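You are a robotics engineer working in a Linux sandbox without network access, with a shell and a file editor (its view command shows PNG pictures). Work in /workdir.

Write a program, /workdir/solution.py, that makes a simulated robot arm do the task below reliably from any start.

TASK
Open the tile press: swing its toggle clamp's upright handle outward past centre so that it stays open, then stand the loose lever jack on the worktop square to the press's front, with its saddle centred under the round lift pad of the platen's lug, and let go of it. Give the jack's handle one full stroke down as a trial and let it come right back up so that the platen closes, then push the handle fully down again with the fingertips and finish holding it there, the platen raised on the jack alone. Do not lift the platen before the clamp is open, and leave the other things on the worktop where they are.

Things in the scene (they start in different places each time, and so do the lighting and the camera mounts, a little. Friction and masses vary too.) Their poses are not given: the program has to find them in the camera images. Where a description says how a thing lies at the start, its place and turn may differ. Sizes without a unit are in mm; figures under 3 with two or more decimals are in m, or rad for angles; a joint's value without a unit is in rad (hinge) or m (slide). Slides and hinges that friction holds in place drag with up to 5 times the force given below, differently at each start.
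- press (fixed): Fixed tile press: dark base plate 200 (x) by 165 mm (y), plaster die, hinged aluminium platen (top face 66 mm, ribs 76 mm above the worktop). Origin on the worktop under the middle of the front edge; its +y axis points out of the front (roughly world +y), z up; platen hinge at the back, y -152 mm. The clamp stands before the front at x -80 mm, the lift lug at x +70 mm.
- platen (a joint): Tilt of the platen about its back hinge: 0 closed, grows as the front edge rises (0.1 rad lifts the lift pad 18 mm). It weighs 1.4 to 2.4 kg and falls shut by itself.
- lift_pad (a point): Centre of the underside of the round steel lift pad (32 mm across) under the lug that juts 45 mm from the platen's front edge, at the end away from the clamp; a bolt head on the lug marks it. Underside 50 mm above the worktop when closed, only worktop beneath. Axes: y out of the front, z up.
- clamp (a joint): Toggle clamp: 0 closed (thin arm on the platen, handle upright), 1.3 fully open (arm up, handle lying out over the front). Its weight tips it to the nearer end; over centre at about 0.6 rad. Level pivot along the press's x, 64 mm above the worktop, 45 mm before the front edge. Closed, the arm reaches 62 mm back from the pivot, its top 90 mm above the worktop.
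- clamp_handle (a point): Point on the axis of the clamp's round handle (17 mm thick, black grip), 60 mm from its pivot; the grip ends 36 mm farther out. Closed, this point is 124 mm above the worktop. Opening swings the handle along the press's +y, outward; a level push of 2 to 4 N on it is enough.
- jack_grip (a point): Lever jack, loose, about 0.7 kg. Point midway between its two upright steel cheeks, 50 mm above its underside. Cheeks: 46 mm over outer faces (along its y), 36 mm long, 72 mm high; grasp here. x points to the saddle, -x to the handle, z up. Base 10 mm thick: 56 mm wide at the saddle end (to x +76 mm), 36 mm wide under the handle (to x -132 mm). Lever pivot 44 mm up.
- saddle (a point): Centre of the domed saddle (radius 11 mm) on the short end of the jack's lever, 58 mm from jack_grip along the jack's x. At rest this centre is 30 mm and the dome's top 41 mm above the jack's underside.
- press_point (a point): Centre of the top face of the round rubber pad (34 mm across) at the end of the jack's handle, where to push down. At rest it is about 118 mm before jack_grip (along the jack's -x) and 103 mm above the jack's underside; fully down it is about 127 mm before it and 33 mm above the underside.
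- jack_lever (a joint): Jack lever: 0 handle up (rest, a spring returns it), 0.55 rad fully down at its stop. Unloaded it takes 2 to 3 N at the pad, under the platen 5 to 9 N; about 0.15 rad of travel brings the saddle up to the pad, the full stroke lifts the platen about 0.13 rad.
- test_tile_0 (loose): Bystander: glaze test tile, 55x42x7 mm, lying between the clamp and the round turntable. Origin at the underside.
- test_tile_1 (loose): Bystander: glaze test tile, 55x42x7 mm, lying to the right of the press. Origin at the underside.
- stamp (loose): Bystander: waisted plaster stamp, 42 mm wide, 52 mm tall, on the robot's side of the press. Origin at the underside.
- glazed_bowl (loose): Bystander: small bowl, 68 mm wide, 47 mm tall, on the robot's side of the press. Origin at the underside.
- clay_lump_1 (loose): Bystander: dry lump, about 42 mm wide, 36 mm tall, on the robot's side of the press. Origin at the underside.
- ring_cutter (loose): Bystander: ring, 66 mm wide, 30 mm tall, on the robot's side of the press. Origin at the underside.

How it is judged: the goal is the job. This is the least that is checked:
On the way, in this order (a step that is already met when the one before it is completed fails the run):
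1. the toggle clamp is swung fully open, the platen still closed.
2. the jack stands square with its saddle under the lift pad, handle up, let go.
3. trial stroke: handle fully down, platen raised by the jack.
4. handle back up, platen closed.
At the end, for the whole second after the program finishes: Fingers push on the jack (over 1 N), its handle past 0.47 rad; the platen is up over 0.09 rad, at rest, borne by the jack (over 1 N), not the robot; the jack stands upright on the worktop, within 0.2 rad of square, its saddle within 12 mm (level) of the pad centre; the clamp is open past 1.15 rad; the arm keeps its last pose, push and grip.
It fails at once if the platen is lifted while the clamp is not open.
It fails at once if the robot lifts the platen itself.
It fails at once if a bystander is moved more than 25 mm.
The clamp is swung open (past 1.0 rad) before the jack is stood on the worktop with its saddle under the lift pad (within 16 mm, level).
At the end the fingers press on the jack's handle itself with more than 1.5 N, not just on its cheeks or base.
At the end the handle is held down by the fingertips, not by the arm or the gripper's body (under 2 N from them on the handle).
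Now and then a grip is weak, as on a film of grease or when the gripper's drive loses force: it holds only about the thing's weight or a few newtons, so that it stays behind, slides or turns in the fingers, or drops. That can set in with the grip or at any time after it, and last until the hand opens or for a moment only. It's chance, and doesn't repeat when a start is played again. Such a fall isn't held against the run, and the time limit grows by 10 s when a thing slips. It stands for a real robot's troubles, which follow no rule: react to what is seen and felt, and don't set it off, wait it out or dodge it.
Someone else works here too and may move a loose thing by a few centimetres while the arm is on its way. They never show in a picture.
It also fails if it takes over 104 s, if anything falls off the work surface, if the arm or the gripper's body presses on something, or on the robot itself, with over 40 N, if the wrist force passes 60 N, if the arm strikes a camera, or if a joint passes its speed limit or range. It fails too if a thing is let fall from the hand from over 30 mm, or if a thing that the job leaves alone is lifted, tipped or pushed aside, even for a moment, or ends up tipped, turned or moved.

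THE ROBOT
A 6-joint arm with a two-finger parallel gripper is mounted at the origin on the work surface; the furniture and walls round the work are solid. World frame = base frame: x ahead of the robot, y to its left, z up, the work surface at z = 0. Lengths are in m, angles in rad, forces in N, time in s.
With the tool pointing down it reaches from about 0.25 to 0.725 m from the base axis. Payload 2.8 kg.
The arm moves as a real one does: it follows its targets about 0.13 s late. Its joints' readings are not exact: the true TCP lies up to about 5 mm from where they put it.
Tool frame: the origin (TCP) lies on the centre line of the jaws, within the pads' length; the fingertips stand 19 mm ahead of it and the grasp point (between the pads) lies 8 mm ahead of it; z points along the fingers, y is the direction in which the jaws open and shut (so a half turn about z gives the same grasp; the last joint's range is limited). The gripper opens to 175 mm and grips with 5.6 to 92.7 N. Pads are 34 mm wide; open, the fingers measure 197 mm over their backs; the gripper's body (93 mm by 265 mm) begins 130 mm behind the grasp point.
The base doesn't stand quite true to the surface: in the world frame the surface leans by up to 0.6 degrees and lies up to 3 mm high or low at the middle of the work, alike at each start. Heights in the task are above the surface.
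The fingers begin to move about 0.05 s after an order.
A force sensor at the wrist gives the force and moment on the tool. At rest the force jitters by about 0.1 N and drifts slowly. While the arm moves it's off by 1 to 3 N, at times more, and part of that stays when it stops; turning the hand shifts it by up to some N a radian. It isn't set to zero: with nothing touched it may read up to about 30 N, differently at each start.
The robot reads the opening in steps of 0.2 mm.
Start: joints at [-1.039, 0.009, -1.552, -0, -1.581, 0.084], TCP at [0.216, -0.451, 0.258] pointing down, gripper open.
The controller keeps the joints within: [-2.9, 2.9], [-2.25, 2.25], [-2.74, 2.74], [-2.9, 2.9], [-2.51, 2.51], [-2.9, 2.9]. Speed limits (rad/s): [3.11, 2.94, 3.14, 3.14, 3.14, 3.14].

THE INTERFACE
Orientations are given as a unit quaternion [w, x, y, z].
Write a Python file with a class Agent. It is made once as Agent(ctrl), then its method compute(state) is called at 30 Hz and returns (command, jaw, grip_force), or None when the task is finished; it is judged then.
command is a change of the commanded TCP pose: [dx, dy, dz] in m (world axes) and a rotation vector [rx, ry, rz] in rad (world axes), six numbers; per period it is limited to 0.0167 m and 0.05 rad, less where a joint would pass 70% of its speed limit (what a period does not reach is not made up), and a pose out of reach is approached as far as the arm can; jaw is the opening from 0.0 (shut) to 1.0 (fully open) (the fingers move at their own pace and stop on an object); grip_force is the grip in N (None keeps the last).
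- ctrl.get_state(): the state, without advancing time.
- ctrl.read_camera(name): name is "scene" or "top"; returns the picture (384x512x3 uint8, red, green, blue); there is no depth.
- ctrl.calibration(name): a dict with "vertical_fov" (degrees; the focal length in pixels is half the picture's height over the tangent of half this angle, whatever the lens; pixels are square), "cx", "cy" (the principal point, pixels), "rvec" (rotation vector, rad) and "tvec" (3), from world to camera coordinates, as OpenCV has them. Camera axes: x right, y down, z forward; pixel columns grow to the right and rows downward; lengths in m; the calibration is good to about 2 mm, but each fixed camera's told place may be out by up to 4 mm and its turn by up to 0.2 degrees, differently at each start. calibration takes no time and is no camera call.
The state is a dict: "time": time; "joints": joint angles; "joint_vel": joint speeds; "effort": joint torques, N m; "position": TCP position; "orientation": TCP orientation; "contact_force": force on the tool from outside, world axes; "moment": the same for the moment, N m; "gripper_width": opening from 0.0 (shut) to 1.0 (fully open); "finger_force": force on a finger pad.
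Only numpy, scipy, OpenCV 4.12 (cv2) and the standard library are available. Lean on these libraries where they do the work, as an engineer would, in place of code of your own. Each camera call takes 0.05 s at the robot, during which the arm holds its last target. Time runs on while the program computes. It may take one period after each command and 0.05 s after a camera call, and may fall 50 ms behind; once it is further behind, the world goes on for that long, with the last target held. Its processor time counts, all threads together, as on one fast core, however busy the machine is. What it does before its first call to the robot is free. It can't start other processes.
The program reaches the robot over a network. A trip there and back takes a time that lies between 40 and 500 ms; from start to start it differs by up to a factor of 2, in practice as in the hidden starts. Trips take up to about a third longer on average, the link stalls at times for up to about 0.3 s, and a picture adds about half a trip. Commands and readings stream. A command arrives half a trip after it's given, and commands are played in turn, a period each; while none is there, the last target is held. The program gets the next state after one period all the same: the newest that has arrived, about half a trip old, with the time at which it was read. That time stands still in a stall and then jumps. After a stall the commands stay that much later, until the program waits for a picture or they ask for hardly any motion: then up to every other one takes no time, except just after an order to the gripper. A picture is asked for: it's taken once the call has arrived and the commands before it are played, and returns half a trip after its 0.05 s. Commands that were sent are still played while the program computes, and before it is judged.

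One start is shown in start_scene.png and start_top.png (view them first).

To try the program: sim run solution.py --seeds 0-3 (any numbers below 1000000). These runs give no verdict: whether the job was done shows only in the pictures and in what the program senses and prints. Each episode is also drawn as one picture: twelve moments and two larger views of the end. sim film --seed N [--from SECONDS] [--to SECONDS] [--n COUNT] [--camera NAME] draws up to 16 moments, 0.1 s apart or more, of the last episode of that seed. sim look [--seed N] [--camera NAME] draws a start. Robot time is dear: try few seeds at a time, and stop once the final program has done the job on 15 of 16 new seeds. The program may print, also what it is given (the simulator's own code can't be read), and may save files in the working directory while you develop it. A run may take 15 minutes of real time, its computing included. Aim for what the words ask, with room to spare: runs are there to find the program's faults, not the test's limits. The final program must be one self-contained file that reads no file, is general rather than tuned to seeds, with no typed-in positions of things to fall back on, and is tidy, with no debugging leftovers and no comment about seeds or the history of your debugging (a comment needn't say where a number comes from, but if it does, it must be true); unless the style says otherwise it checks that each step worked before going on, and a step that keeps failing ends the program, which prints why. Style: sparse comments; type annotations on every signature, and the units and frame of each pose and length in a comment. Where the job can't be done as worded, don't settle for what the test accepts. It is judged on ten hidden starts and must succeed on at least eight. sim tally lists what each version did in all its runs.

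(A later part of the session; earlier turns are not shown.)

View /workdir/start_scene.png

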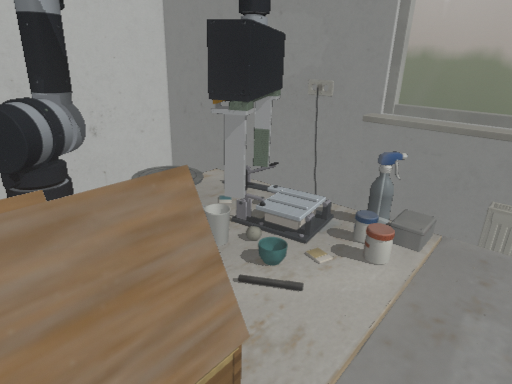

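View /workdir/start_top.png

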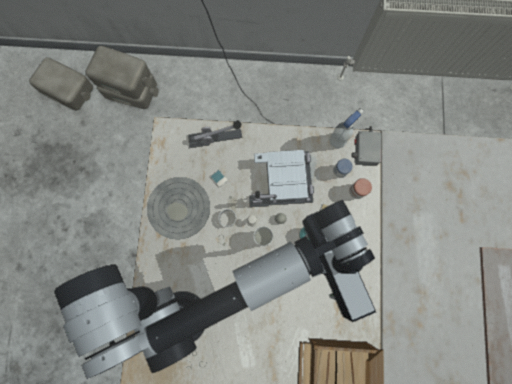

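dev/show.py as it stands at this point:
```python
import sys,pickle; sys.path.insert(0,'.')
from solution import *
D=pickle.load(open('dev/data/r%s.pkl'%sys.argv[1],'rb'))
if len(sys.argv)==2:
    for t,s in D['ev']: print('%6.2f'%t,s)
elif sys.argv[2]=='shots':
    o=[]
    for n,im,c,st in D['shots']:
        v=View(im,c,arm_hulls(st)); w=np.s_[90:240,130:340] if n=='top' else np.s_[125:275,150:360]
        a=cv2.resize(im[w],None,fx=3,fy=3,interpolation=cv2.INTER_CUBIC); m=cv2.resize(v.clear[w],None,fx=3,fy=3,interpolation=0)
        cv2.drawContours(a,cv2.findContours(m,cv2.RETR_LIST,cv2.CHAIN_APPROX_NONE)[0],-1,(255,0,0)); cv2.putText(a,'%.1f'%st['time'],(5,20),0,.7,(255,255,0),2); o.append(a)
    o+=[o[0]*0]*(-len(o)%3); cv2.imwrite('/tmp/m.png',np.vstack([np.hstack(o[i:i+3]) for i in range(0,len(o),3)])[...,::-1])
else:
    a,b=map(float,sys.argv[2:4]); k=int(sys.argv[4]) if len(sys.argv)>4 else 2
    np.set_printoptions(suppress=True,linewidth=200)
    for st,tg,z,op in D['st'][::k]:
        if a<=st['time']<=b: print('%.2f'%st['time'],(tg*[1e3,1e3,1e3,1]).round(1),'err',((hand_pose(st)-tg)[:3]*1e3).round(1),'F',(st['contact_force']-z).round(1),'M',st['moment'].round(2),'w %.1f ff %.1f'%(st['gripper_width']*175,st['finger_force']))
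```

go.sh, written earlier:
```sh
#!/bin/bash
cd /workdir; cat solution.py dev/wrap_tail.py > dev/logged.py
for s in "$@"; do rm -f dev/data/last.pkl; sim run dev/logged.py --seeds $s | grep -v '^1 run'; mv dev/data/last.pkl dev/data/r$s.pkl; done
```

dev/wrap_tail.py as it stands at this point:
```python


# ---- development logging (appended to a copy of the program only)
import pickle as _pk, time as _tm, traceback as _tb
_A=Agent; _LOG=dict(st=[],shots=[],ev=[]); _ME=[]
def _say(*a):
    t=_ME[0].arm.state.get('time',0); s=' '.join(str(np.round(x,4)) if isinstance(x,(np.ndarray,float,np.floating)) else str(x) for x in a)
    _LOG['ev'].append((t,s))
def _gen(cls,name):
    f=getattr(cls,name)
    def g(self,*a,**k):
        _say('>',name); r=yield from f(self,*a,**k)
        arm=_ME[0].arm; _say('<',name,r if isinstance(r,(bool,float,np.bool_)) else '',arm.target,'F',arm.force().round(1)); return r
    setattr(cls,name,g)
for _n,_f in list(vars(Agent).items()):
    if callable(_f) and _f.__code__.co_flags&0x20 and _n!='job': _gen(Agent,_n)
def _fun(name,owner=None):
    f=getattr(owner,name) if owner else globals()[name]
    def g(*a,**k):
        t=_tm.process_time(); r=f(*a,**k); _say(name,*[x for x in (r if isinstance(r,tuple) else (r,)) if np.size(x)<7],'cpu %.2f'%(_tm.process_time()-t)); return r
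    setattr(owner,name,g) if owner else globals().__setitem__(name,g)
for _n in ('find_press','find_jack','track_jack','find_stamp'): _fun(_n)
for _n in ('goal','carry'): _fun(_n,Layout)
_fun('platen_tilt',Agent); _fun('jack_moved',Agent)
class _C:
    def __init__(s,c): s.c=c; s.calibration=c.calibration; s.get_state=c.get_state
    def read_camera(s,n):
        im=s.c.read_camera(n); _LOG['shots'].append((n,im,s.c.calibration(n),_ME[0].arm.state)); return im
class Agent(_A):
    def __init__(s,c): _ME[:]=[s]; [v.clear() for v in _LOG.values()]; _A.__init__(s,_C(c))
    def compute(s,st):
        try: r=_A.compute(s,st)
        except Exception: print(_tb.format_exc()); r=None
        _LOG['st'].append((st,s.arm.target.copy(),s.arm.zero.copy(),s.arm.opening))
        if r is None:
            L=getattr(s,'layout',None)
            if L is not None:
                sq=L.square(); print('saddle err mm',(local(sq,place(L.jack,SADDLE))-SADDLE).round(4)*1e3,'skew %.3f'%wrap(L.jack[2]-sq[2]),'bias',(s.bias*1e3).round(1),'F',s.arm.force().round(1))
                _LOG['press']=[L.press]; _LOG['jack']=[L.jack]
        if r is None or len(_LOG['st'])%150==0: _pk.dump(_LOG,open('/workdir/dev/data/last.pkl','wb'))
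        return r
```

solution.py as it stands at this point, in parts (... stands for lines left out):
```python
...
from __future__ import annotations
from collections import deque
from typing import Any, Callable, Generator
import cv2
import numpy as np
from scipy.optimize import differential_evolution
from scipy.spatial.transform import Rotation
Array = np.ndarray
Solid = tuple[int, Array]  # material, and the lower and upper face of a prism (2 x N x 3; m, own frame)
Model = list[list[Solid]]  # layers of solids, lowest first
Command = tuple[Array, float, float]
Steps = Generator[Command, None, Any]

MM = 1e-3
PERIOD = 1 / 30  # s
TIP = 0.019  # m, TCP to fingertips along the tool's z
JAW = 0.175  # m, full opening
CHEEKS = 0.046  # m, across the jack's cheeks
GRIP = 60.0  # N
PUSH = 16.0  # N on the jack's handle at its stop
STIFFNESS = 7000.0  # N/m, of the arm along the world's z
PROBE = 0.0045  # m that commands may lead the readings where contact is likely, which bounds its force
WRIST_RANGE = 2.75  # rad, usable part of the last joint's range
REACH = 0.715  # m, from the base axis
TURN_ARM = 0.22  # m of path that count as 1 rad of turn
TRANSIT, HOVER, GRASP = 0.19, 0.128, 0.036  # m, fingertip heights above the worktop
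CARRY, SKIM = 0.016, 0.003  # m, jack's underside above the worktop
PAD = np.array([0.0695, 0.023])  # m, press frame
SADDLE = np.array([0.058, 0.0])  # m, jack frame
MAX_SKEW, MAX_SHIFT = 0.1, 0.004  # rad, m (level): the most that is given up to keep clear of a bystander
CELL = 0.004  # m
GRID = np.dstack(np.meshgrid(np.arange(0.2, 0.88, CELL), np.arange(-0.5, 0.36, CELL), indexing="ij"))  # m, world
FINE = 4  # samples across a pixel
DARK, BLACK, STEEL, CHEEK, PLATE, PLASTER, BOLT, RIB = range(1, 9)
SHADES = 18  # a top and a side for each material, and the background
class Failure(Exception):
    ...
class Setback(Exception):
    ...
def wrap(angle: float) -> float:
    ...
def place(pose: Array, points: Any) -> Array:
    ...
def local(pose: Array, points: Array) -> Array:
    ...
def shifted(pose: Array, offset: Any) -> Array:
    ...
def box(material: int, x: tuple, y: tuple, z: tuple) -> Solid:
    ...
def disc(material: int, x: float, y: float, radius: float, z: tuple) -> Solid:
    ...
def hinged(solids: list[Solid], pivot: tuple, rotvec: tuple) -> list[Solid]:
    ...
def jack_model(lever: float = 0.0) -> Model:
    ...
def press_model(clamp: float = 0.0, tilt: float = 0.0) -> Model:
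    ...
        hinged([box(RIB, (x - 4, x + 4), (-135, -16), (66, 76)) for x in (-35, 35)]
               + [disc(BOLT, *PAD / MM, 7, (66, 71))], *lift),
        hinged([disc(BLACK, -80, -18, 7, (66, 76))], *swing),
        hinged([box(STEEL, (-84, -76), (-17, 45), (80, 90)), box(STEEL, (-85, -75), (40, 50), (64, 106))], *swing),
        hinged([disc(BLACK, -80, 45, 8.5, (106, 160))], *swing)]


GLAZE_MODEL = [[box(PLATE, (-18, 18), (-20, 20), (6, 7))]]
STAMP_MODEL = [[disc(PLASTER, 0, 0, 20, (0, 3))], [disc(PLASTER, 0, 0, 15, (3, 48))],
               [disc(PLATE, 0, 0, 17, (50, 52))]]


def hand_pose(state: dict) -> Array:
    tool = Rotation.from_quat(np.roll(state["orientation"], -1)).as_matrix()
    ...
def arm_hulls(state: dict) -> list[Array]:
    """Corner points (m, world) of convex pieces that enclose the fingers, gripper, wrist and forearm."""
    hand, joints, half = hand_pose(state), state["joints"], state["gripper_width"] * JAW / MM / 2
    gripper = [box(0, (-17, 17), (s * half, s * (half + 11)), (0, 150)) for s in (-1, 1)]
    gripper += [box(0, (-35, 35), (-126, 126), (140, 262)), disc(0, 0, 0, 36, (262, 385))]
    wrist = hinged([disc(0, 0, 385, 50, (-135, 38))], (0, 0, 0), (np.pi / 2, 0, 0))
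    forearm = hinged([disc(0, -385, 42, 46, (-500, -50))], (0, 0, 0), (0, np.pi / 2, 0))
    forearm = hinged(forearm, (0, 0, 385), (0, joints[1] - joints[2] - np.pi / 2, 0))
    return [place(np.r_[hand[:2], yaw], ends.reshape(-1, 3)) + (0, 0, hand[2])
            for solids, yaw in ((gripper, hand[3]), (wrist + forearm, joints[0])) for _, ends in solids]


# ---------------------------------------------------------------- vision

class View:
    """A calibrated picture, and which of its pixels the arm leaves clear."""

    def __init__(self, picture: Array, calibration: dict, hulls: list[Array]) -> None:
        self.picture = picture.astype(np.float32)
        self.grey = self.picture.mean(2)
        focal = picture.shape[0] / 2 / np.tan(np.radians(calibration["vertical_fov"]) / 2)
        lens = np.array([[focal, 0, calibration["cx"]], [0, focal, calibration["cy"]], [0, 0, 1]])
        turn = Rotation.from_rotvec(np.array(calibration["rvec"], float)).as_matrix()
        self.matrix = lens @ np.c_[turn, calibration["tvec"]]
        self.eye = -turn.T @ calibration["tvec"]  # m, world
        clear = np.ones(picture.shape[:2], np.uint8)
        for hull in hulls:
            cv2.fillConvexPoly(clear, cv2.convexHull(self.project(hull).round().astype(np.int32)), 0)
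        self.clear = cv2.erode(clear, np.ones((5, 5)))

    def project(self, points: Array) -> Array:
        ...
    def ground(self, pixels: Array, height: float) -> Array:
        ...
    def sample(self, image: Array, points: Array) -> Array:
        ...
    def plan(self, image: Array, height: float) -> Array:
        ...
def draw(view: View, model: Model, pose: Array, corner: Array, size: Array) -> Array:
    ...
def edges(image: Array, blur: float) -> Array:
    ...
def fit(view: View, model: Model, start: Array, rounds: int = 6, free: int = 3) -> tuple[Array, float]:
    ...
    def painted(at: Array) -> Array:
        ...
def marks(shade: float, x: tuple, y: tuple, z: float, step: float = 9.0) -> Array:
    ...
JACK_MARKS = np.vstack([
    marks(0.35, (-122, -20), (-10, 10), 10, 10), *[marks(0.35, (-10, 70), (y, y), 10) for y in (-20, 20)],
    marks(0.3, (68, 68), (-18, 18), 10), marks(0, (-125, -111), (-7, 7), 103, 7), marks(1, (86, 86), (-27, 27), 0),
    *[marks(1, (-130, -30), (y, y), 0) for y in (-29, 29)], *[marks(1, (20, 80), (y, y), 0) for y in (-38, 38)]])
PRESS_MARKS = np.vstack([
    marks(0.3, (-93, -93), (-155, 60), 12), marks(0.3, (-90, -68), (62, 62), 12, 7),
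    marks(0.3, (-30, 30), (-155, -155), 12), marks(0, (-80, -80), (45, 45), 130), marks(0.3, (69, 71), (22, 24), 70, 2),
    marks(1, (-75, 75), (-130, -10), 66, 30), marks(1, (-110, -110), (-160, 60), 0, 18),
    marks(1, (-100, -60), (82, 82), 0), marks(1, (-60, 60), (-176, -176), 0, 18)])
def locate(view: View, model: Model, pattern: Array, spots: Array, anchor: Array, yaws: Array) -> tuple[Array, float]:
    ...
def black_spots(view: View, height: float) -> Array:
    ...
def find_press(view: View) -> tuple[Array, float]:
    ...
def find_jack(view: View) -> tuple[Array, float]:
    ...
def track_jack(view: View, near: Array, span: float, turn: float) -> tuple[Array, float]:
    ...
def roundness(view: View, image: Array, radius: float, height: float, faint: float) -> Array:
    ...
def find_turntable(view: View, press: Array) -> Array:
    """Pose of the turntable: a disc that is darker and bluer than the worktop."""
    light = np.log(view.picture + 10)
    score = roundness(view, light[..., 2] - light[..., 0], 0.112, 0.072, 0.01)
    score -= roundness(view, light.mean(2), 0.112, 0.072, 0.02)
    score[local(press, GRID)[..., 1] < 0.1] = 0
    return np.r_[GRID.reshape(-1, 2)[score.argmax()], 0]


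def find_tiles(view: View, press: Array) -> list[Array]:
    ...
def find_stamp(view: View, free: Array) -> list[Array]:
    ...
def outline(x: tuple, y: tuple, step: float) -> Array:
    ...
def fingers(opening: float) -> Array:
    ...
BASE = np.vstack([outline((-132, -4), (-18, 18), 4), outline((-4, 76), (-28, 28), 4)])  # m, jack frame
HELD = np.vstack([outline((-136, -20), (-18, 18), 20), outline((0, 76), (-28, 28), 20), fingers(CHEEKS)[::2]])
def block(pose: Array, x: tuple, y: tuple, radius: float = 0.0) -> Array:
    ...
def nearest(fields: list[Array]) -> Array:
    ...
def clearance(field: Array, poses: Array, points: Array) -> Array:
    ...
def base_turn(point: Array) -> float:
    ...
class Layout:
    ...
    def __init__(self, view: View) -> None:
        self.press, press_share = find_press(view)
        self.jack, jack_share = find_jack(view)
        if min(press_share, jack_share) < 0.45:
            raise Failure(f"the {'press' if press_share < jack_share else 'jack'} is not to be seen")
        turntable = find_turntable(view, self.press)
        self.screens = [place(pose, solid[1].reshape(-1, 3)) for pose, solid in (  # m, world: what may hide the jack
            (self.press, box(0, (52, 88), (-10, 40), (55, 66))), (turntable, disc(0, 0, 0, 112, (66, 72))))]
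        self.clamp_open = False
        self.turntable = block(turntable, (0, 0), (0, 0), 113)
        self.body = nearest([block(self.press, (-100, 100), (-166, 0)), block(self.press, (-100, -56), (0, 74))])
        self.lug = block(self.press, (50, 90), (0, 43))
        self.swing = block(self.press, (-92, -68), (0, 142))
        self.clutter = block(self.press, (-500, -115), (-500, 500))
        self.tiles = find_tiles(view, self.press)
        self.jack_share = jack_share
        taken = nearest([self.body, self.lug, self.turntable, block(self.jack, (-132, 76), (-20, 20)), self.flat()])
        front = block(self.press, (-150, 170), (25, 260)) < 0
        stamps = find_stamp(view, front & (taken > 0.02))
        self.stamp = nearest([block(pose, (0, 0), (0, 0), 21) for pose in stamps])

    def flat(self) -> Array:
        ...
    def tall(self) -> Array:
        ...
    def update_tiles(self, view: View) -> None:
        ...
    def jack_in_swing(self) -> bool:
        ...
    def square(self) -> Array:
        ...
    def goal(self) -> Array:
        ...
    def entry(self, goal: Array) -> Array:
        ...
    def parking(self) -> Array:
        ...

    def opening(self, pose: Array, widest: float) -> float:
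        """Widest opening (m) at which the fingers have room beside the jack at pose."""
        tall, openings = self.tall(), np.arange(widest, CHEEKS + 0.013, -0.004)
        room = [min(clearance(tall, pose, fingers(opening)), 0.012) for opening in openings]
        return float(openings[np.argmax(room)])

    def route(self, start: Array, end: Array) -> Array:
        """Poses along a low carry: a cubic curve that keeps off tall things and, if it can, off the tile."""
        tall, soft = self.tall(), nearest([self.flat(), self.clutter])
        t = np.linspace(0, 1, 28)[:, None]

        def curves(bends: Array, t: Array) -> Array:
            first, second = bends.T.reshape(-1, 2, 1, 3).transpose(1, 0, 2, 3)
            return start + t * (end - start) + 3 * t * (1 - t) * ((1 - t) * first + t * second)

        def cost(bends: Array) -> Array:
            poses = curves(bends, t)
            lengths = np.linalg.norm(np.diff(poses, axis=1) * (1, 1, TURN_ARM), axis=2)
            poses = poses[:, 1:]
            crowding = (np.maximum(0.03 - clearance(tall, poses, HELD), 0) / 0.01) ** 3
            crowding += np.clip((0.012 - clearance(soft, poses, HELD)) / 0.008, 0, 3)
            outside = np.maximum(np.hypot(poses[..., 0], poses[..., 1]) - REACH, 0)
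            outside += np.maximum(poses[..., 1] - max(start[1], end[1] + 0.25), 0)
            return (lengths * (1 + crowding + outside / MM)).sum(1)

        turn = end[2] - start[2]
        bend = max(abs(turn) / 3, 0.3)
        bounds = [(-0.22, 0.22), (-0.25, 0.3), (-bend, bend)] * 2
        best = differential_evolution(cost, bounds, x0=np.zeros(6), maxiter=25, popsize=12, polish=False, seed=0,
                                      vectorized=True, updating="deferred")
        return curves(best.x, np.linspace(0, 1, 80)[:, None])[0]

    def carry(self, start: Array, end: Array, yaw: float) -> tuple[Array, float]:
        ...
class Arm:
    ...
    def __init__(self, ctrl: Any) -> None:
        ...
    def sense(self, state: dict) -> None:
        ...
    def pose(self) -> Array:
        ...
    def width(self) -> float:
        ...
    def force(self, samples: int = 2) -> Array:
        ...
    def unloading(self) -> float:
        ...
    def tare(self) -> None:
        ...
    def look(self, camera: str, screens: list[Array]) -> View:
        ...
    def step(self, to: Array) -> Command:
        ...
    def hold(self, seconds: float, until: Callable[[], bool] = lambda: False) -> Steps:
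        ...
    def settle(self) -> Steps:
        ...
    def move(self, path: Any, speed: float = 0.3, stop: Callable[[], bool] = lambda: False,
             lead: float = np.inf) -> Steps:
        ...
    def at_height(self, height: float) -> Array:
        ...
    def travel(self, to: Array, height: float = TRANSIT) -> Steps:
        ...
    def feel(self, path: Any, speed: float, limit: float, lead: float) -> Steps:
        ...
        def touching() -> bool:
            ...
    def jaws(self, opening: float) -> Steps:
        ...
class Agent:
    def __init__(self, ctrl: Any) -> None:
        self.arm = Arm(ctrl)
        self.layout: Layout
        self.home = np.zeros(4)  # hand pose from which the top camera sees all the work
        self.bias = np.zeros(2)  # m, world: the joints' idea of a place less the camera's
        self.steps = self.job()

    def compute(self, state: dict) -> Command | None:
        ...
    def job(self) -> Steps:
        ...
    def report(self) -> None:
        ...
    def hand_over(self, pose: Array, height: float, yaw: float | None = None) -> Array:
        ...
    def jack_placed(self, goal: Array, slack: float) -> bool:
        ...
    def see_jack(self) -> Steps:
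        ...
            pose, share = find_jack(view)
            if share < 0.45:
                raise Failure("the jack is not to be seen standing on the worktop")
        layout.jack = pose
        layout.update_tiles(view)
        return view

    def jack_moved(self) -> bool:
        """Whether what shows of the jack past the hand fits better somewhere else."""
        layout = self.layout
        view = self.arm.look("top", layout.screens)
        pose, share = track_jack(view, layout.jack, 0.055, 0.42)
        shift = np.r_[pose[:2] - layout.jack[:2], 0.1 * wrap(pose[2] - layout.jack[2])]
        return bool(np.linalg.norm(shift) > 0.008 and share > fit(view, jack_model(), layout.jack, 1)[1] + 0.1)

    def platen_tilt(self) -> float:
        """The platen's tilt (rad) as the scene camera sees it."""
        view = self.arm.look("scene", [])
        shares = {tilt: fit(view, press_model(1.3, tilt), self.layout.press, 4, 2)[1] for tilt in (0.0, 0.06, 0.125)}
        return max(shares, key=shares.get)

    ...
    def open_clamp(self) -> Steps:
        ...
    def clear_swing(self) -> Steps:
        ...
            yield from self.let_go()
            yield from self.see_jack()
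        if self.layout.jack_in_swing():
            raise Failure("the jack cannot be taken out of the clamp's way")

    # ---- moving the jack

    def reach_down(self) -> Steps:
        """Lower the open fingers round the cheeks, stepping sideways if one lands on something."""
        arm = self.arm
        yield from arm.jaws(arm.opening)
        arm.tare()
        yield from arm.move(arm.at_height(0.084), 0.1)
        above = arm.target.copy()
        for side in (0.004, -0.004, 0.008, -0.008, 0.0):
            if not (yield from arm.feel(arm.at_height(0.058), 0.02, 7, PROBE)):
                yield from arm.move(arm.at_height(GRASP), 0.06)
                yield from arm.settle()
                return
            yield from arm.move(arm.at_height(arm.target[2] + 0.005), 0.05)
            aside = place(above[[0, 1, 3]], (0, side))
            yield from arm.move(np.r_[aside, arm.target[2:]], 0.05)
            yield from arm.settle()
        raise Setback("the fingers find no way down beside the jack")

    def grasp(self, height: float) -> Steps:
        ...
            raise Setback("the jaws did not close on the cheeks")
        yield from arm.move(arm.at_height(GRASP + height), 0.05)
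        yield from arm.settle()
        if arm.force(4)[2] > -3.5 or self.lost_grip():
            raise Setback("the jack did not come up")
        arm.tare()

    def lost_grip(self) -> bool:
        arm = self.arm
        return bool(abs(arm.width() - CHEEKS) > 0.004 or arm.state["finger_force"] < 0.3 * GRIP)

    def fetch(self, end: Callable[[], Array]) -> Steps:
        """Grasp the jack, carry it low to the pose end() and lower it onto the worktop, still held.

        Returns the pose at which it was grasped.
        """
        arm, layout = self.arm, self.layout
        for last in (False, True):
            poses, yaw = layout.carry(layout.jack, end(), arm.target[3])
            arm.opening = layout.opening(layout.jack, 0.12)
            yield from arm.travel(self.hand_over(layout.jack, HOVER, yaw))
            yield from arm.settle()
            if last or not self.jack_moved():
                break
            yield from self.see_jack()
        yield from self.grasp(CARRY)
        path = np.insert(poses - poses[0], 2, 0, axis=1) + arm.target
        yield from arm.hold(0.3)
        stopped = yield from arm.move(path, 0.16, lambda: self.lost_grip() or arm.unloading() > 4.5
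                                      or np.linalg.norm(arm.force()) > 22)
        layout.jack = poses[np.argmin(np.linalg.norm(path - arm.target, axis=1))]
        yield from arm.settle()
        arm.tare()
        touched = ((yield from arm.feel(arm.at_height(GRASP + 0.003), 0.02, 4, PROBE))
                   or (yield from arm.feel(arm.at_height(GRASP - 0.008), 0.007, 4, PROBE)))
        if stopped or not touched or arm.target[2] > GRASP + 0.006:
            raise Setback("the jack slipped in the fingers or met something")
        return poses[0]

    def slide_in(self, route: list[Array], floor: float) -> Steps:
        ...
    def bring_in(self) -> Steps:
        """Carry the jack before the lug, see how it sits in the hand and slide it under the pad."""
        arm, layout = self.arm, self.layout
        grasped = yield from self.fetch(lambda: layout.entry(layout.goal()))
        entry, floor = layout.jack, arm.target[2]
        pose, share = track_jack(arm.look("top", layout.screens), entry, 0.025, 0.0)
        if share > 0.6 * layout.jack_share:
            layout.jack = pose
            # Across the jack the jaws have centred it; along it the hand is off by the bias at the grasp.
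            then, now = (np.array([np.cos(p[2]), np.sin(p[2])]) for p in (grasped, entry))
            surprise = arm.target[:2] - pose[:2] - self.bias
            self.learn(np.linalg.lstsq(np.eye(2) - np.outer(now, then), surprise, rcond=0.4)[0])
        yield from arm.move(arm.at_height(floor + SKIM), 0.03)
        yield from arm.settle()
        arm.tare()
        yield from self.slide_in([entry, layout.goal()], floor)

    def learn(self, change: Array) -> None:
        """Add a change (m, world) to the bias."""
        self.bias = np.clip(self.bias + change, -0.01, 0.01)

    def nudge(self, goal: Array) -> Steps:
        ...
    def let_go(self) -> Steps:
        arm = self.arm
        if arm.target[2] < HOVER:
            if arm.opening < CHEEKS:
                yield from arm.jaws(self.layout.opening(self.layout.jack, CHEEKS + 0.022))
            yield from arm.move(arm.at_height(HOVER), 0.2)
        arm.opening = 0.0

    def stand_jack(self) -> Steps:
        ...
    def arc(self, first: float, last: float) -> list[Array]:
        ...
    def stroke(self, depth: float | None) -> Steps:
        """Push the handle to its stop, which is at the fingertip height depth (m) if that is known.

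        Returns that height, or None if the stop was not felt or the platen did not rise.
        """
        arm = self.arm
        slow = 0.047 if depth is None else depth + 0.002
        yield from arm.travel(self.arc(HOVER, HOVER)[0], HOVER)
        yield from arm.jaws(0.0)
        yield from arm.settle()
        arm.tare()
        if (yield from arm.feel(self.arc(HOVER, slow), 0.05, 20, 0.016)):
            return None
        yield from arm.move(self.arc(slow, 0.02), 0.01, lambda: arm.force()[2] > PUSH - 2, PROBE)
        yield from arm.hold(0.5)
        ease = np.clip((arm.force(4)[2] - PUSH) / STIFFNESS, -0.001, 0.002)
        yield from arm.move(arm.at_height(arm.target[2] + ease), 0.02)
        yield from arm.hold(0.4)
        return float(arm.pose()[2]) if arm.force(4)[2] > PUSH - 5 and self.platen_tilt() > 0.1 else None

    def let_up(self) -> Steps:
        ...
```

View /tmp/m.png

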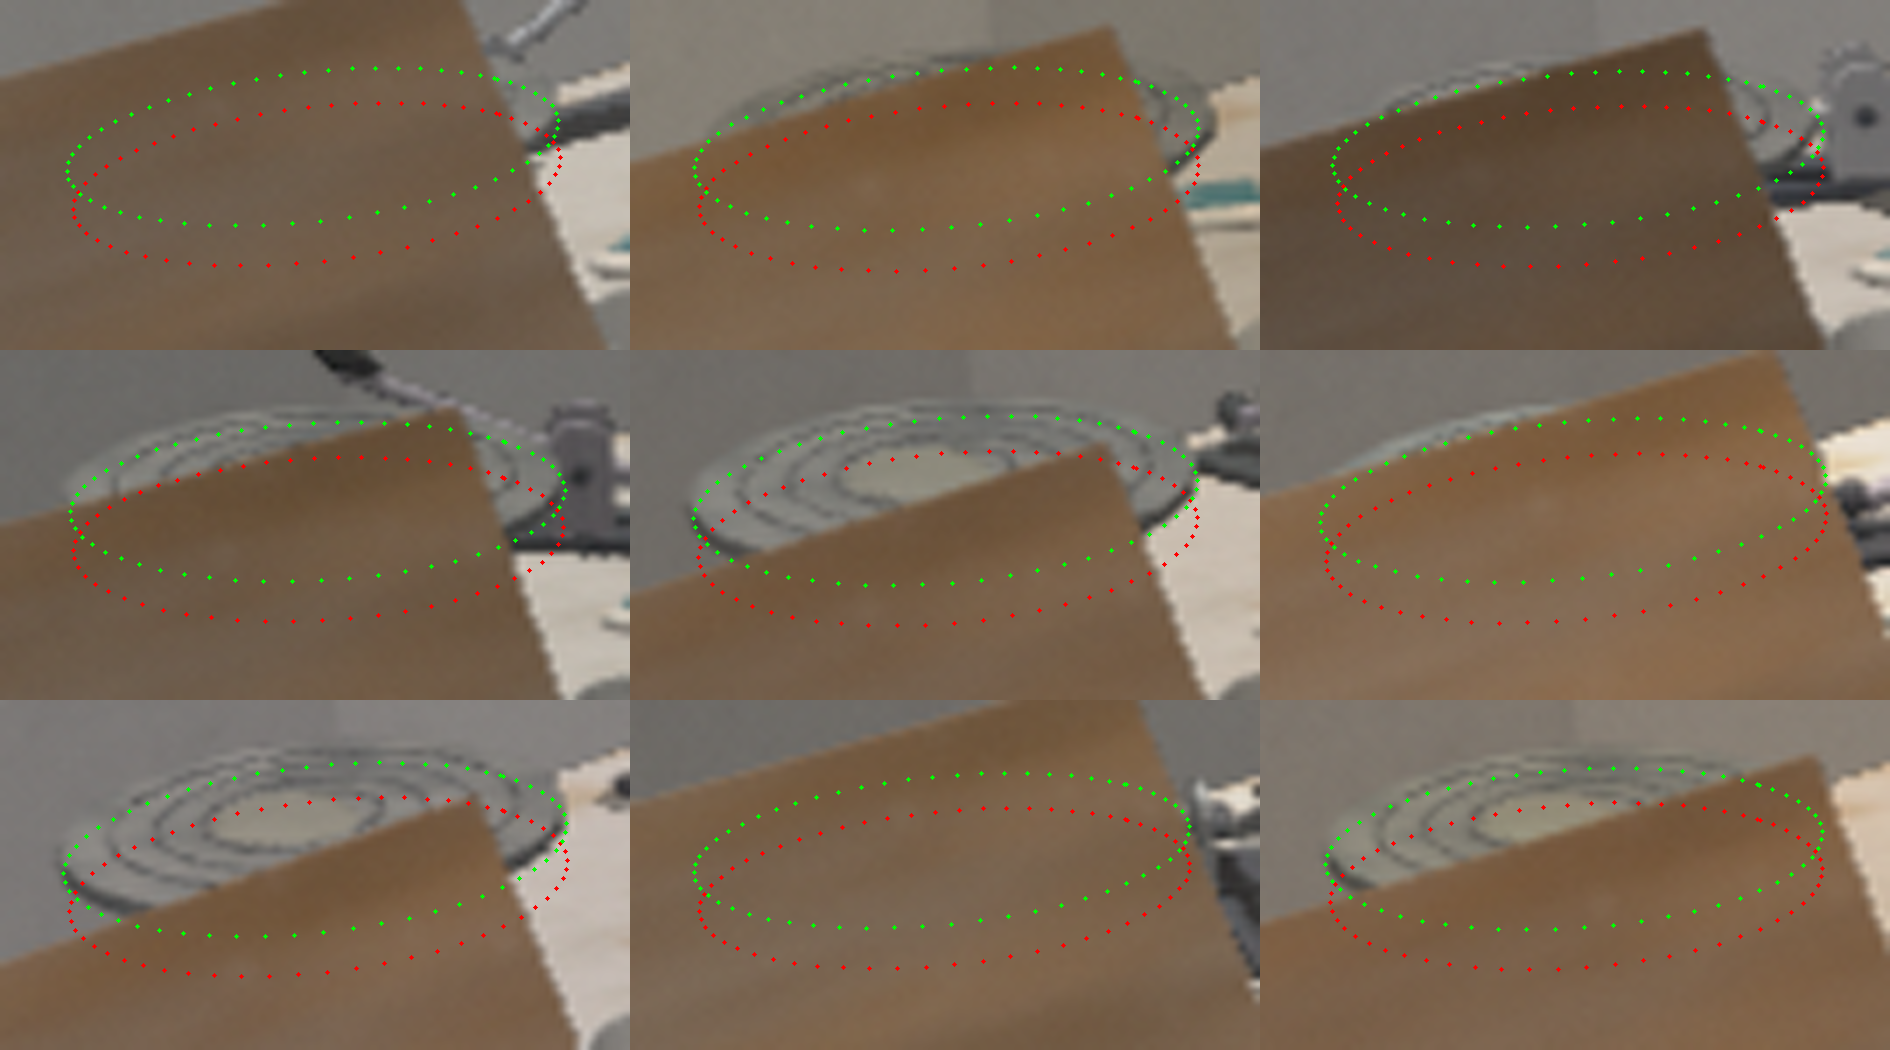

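```bash
cd /workdir; python3 - <<'E'
s=open('solution.py').read()
def rep(a,b):
    global s
    assert s.count(a)==1,(s.count(a),a); s=s.replace(a,b)
s=s.replace("0.112, 0.072,","0.11, 0.089,")
rep("disc(0, 0, 0, 112, (66, 72))","disc(0, 0, 0, 110, (80, 89))")
rep("block(turntable, (0, 0), (0, 0), 113)","block(turntable, (0, 0), (0, 0), 111)")
rep('''GLAZE_MODEL =''','''def gripper_model(height: float) -> Model:
    """The gripper's body in the tool's level frame, the fingertips at a height (m)."""
    top = height / MM + 263
    return [[box(BLACK, (-31, 31), (-127.5, 127.5), (top - 102, top))],
            [box(PLATE, (-28.5, 28.5), (-122.5, 122.5), (top, top))]]


GLAZE_MODEL =''')
rep('''    """Corner points (m, world) of convex pieces that enclose the fingers, gripper, wrist and forearm."""''',
'''    """Corner points (m, world) of convex pieces round the two fingers, the gripper's body, the wrist and forearm."""''')
rep('''    def __init__(self, picture: Array, calibration: dict, hulls: list[Array]) -> None:''','''    def __init__(self, picture: Array, calibration: dict, hulls: list[Array]) -> None:''')
rep('''        clear = np.ones(picture.shape[:2], np.uint8)
''','''        self.hide(hulls)

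    def hide(self, hulls: list[Array]) -> None:
        """Leave out the pixels behind these convex pieces (corner points; m, world), and no others."""
        clear = np.ones(self.grey.shape, np.uint8)
''')
rep('''        room = [min(clearance(tall, pose, fingers(opening)), 0.012) for opening in openings]
''','''        room = [min(clearance(tall, pose, fingers(opening)), (opening - CHEEKS) / 2, 0.014) for opening in openings]
''')
rep("np.arange(widest, CHEEKS + 0.013, -0.004)","np.arange(widest, CHEEKS + 0.007, -0.002)")
rep('''    def route(self''','''    def tucked_in(self) -> bool:
        """Whether the jack stands too near something for a finger to come down beside its cheeks."""
        return bool(clearance(self.tall(), self.jack, fingers(CHEEKS)) < 0.014)

    def way_out(self) -> Array:
        """The level shift (m, world) of the jack that gives the fingers most room and sweeps nothing."""
        angles = np.arange(16) * np.pi / 8
        shifts = np.vstack([length * np.c_[np.cos(angles), np.sin(angles), 0 * angles] for length in (0.025, 0.05)])
        drags = np.linspace(self.jack + 0 * shifts, self.jack + shifts, 6)
        room = np.minimum(clearance(self.tall(), drags[-1], fingers(CHEEKS)), 0.03)
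        for field in (self.flat(), self.tall()):
            passing = clearance(field, drags, BASE)
            room -= passing.min(0) < np.minimum(passing[0], 0.008) - 0.001
        return shifts[np.argmax(room - 0.2 * np.maximum(shifts[:, 1], 0) - 0.05 * np.hypot(*shifts[:, :2].T)), :2]

    def route(self''')
rep('''        self.steps = self.job()
''','''        self.bias_felt = False  # whether the bias has been measured on the jack in the hand
        self.steps = self.job()
''')
a=s.index("    def jack_moved("); b=s.index("    def platen_tilt(")
s=s[:a]+'''    def hover(self, pose: Array, yaw: float | None = None) -> Steps:
        """Bring the hand over a pose on the jack and look again; returns whether the jack is still there."""
        arm, layout = self.arm, self.layout
        yield from arm.travel(self.hand_over(pose, HOVER, yaw))
        yield from arm.settle()
        view = arm.look("top", layout.screens)
        seen, share = track_jack(view, layout.jack, 0.055, 0.42)
        shift = np.r_[seen[:2] - layout.jack[:2], 0.1 * wrap(seen[2] - layout.jack[2])]
        moved = np.linalg.norm(shift) > 0.008 and share > fit(view, jack_model(), layout.jack, 1)[1] + 0.1
        if not self.bias_felt:
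            hand = arm.pose()
            view.hide(arm_hulls(arm.state)[3:])
            body, share = fit(view, gripper_model(hand[2]), hand[[0, 1, 3]], 8, 2)
            if share > 0.45:
                self.learn(hand[:2] - body[:2] - self.bias)
                yield from arm.move(self.hand_over(pose, HOVER, arm.target[3]), 0.1)
        return not moved

'''+s[b:]
a=s.index("    def reach_down("); b=s.index("    def lost_grip(")
s=s[:a]+'''    def reach_down(self, height: float) -> Steps:
        """Lower the open fingers to a fingertip height (m), stepping sideways if one lands on something."""
        arm, layout = self.arm, self.layout
        yield from arm.jaws(arm.opening)
        arm.tare()
        by_turntable = clearance(layout.turntable, arm.target[[0, 1, 3]], fingers(arm.opening)) < 0.025
        yield from arm.move(arm.at_height(0.1 if by_turntable or height > GRASP else 0.084), 0.1)
        above = arm.target[[0, 1, 3]]
        for side in (0.004, -0.004, 0.008, -0.008, 0.0):
            if not (yield from arm.feel(arm.at_height(max(height, 0.058)), 0.02, 7, PROBE)):
                yield from arm.move(arm.at_height(height), 0.06)
                yield from arm.settle()
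                return
            yield from arm.move(arm.at_height(arm.target[2] + 0.005), 0.05)
            yield from arm.move(np.r_[place(above, (0, side)), arm.target[2:]], 0.05)
            yield from arm.settle()
        raise Setback("the fingers find no way down beside the jack")

    def pinch(self, width: float) -> Steps:
        """Close gently on something of a width (m)."""
        arm = self.arm
        while arm.opening > width - 0.006:
            arm.opening -= 0.008 if arm.opening > width + 0.03 else 0.003
            yield arm.step(arm.target)
        arm.opening = 0.0
        yield from arm.hold(1.2, lambda: arm.state["finger_force"] > 0.8 * GRIP)
        if abs(arm.width() - width) > 0.004:
            raise Setback("the jaws did not close on the jack as expected")

    def grasp(self, height: float) -> Steps:
        """From above the jack, grip its cheeks and lift it by height (m)."""
        arm = self.arm
        yield from self.reach_down(GRASP)
        arm.tare()
        yield from self.pinch(CHEEKS)
        yield from arm.move(arm.at_height(GRASP + height), 0.05)
        yield from arm.settle()
        if arm.force(4)[2] > -3.5 or self.lost_grip():
            raise Setback("the jack did not come up")
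        arm.tare()

    def drag_out(self) -> Steps:
        """Take the jack by its handle's bar and draw it over the worktop to where its cheeks can be grasped."""
        arm, layout = self.arm, self.layout
        arm.opening = BAR + 0.026
        if (yield from self.hover(shifted(layout.jack, (-0.075, 0)))):
            yield from self.reach_down(0.062)
            yield from self.pinch(BAR)
            arm.tare()
            start = arm.target[:2]
            yield from arm.feel(arm.target + np.r_[layout.way_out(), 0, 0], 0.035, 16, 0.012)
            layout.jack = layout.jack + np.r_[arm.target[:2] - start, 0]
            yield from arm.settle()
            yield from self.let_go()
        yield from self.see_jack()

'''+s[b:]
rep('''        for last in (False, True):
''','''        for last in (False, True):
            if layout.tucked_in():
                yield from self.drag_out()
''')
rep('''            yield from arm.travel(self.hand_over(layout.jack, HOVER, yaw))
            yield from arm.settle()
            if last or not self.jack_moved():
''','''            if (yield from self.hover(layout.jack, yaw)) or last:
''')
rep('''rcond=0.4)[0])
''','''rcond=0.4)[0])
            self.bias_felt = True
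''')
rep("np.clip(self.bias + change, -0.01, 0.01)","np.clip(self.bias + change, -0.016, 0.016)")
rep('''            if arm.opening < CHEEKS:
                yield from arm.jaws(self.layout.opening(self.layout.jack, CHEEKS + 0.022))
''','''            if arm.opening == 0:
                widest = self.layout.opening(self.layout.jack, CHEEKS + 0.022)
                yield from arm.jaws(min(widest, arm.width() + 0.022))
''')
rep('''CHEEKS = 0.046  # m, across the jack's cheeks
''','''CHEEKS, BAR = 0.046, 0.012  # m, across the jack's cheeks and across its handle's bar
''')
rep('''        ease = np.clip((arm.force(4)[2] - PUSH) / STIFFNESS, -0.001, 0.002)
        yield from arm.move(arm.at_height(arm.target[2] + ease), 0.02)
        yield from arm.hold(0.4)
        return float(arm.pose()[2]) if arm.force(4)[2] > PUSH - 5 and''','''        return float(arm.pose()[2]) if arm.force(4)[2] > STOP_FORCE - 2 and''')
rep("lambda: arm.force()[2] > PUSH - 2, PROBE)","lambda: arm.force()[2] > STOP_FORCE, PROBE)")
rep("self.arc(slow, 0.02), 0.01,","self.arc(slow, 0.02), 0.007,")
rep('''PUSH = 16.0  # N on the jack's handle at its stop
STIFFNESS = 7000.0  # N/m, of the arm along the world's z
''','''STOP_FORCE = 13.0  # N, more than the jack's handle takes short of its stop
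''')
open('solution.py','w').write(s)
w=open('dev/wrap_tail.py').read()
w=w.replace("; _fun('jack_moved',Agent)","""
_l=Agent.learn
def _learn(s,c): _l(s,c); _say('bias',s.bias)
Agent.learn=_learn""")
open('dev/wrap_tail.py','w').write(w)
E
dev/go.sh 44 47 0; python3 dev/show.py 44 | grep -v 'goal\|carry'; python3 dev/show.py 47 | grep  'bias\|track\|find';python3 dev/show.py 0 | grep  'bias\|track\|find'; python3 dev/show.py 44 shots
```

View /tmp/m.png

```text
seed 44: ran (70.57 s, 2.28 s of it while the program computed)
  peaks (forces smoothed over 0.04 s; joint_speed as a share of its limit): {'wrist_N': 24.28, 'joint_speed': 0.44}
  printed:
    Done: the platen is held up on the jack, which is seen 0.01 rad off square with its saddle 0.8 mm off centre.
    saddle err mm [0.7 0.3] skew 0.009 bias [0.7 3.3] F [-5.  -1.2 22.5]
seed 44 drawn, picture: /workdir/pics/film_14_44.png
seed 47: ran (82.89 s, 1.94 s of it while the program computed)
  peaks (forces smoothed over 0.04 s; joint_speed as a share of its limit): {'wrist_N': 22.48, 'joint_speed': 0.49}
  printed:
    Done: the platen is held up on the jack, which is seen 0.01 rad off square with its saddle 0.4 mm off centre.
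    saddle err mm [-0.4 -0.2] skew 0.008 bias [ 0.8 -2.5] F [-4.9  0.7 21.5]
seed 47 drawn, picture: /workdir/pics/film_15_47.png
seed 0: ran (54.59 s, 1.76 s of it while the program computed)
  peaks (forces smoothed over 0.04 s; joint_speed as a share of its limit): {'wrist_N': 23.17, 'joint_speed': 0.23}
  printed:
    Done: the platen is held up on the jack, which is seen 0.00 rad off square with its saddle 1.1 mm off centre.
    saddle err mm [ 0.5 -0.9] skew -0.002 bias [1.8 4.1] F [-5.3 -1.5 22.3]
seed 0 drawn, picture: /workdir/pics/film_16_0.png
  0.00 find_press [ 0.5228 -0.2284  0.0092] 0.7693 cpu 0.52
  0.00 find_jack [0.5004 0.0901 2.1491] 0.701 cpu 1.24
  0.00 find_stamp [] cpu 0.10
  0.00 > open_clamp
  0.00 > clear_swing
  0.00 < clear_swing  [ 0.2165 -0.4506  0.2382 -1.123 ] F [13.5 -6.2  8.6]
  8.10 > see_jack
 11.23 track_jack [0.5004 0.0901 2.1508] 0.9325 cpu 0.18
 11.23 < see_jack  [ 0.5004  0.2301  0.19   -0.9925] F [0.4 0.1 0. ]
 11.23 < open_clamp  [ 0.5004  0.2301  0.19   -0.9925] F [0.4 0.1 0. ]
 11.23 > stand_jack
 11.23 > bring_in
 11.23 > fetch
 11.23 > drag_out
 11.23 > hover
 13.93 track_jack [0.4761 0.0692 2.4206] 0.9136 cpu 0.22
 13.93 bias [0.0018 0.0041]
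 14.57 < hover True [ 0.5433  0.0314  0.128  -0.9908] F [0.3 0.1 0.2]
 14.57 > reach_down
 19.22 < reach_down  [ 0.5433  0.0314  0.062  -0.9908] F [-0.   0.  -0.1]
 19.22 > pinch
 19.92 < pinch  [ 0.5433  0.0314  0.062  -0.9908] F [ 0.8  0.7 -0.1]
 23.07 > let_go
 24.03 < let_go  [ 0.5933  0.0314  0.128  -0.9908] F [-0.   0.1 -2.1]
 24.03 > see_jack
 26.45 track_jack [0.5507 0.0918 2.1603] 0.8632 cpu 0.20
 26.45 < see_jack  [ 0.5522  0.2342  0.19   -0.9908] F [ 0.   0.1 -0. ]
 26.45 < drag_out  [ 0.5522  0.2342  0.19   -0.9908] F [ 0.   0.1 -0. ]
 26.45 > hover
 29.12 track_jack [0.5504 0.0917 2.1622] 0.857 cpu 0.18
 29.12 bias [0.0008 0.0031]
 29.69 < hover True [ 0.5515  0.0949  0.128  -0.9813] F [ 0.2  0.2 -0.4]
 29.69 > grasp
 29.69 > reach_down
 35.25 < reach_down  [ 0.5515  0.0949  0.036  -0.9813] F [0.3 0.1 0.1]
 35.25 > pinch
 35.89 < pinch  [ 0.5515  0.0949  0.036  -0.9813] F [-1.7 -0.6  1.9]
 36.83 < grasp  [ 0.5515  0.0949  0.052  -0.9813] F [-0.   0.   0.1]
 44.19 < fetch  [ 0.5919 -0.0888  0.0363  1.58  ] F [-2.1 -1.1 10.6]
 44.19 track_jack [ 0.5913 -0.0923  4.7215] 0.9146 cpu 0.04
 44.19 bias [0.0006 0.0033]
 45.54 > slide_in
 48.99 < slide_in  [ 0.5921 -0.1432  0.0363  1.58  ] F [-0.3  0.2 -0. ]
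 48.99 < bring_in  [ 0.5921 -0.1432  0.0363  1.58  ] F [-0.3  0.2 -0. ]
 48.99 > let_go
 50.16 < let_go  [ 0.5921 -0.1432  0.128   1.58  ] F [ 0.7 -0.   6.6]
 50.16 > see_jack
 52.19 track_jack [ 0.5915 -0.1486  4.7261] 0.8759 cpu 0.18
 52.19 < see_jack  [0.5906 0.0265 0.128  1.5799] F [0.4 0.2 6.5]
 52.19 bias [0.0007 0.0033]
 52.19 < stand_jack  [0.5906 0.0265 0.128  1.5799] F [0.4 0.2 6.5]
 52.19 > stroke
 59.17 platen_tilt 0.125 cpu 0.29
 59.17 < stroke 0.0354 [ 0.5904 -0.0158  0.0325  1.5845] F [-5.2 -0.9 23.8]
 59.17 > let_up
 61.04 > see_jack
 62.56 track_jack [ 0.5913 -0.1475  4.7306] 0.8827 cpu 0.17
 62.56 < see_jack  [0.5898 0.0246 0.128  1.5845] F [-0.1 -0.4 -0.1]
 62.56 platen_tilt 0.0 cpu 0.24
 62.56 < let_up  [0.5898 0.0246 0.128  1.5845] F [-0.1 -0.4 -0.1]
 62.56 > stroke
 68.69 platen_tilt 0.125 cpu 0.27
 68.69 < stroke 0.0355 [ 0.5896 -0.0146  0.0328  1.589 ] F [-5.  -1.2 22.5]
  0.00 find_press [ 0.5204 -0.3066 -0.1138] 0.8637 cpu 0.50
  0.00 find_jack [ 0.5613 -0.105   0.6134] 0.9205 cpu 0.97
  0.00 find_stamp [array([ 0.37969767, -0.21468018,  0.        ])] cpu 0.11
  4.51 track_jack [ 0.5632 -0.1049  0.6077] 0.7654 cpu 0.22
  4.51 bias [-0.0036  0.0022]
 21.32 track_jack [ 0.6019 -0.1646 -1.6827] 0.8897 cpu 0.17
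 42.88 track_jack [ 0.602  -0.1646 -1.6828] 0.8882 cpu 0.16
 45.24 track_jack [ 0.6026 -0.1642 -1.6925] 0.9068 cpu 0.16
 45.24 bias [ 0.0006 -0.0025]
 55.40 track_jack [ 0.6052 -0.1786 -1.6846] 0.8811 cpu 0.04
 55.40 bias [ 0.0005 -0.0024]
 63.50 track_jack [ 0.5983 -0.2353 -1.6808] 0.8656 cpu 0.16
 63.50 bias [ 0.0008 -0.0025]
 74.81 track_jack [ 0.5981 -0.2336 -1.6767] 0.8819 cpu 0.17
  0.00 find_press [ 0.5563 -0.2732 -0.1436] 0.8124 cpu 0.36
  0.00 find_jack [0.555  0.1282 3.0173] 0.7633 cpu 0.55
  0.00 find_stamp [] cpu 0.10
  9.80 track_jack [0.5549 0.1289 3.01  ] 0.7187 cpu 0.20
 12.65 track_jack [0.5539 0.1273 3.0089] 0.7332 cpu 0.16
 12.65 bias [-0.0025  0.0067]
 26.79 track_jack [ 0.6412 -0.1434  4.5688] 0.9542 cpu 0.04
 26.79 bias [0.0005 0.0043]
 35.91 track_jack [ 0.6361 -0.2034  4.5633] 0.7948 cpu 0.16
 35.91 bias [0.0018 0.0041]
 46.33 track_jack [ 0.6357 -0.2033  4.5667] 0.7807 cpu 0.16
```

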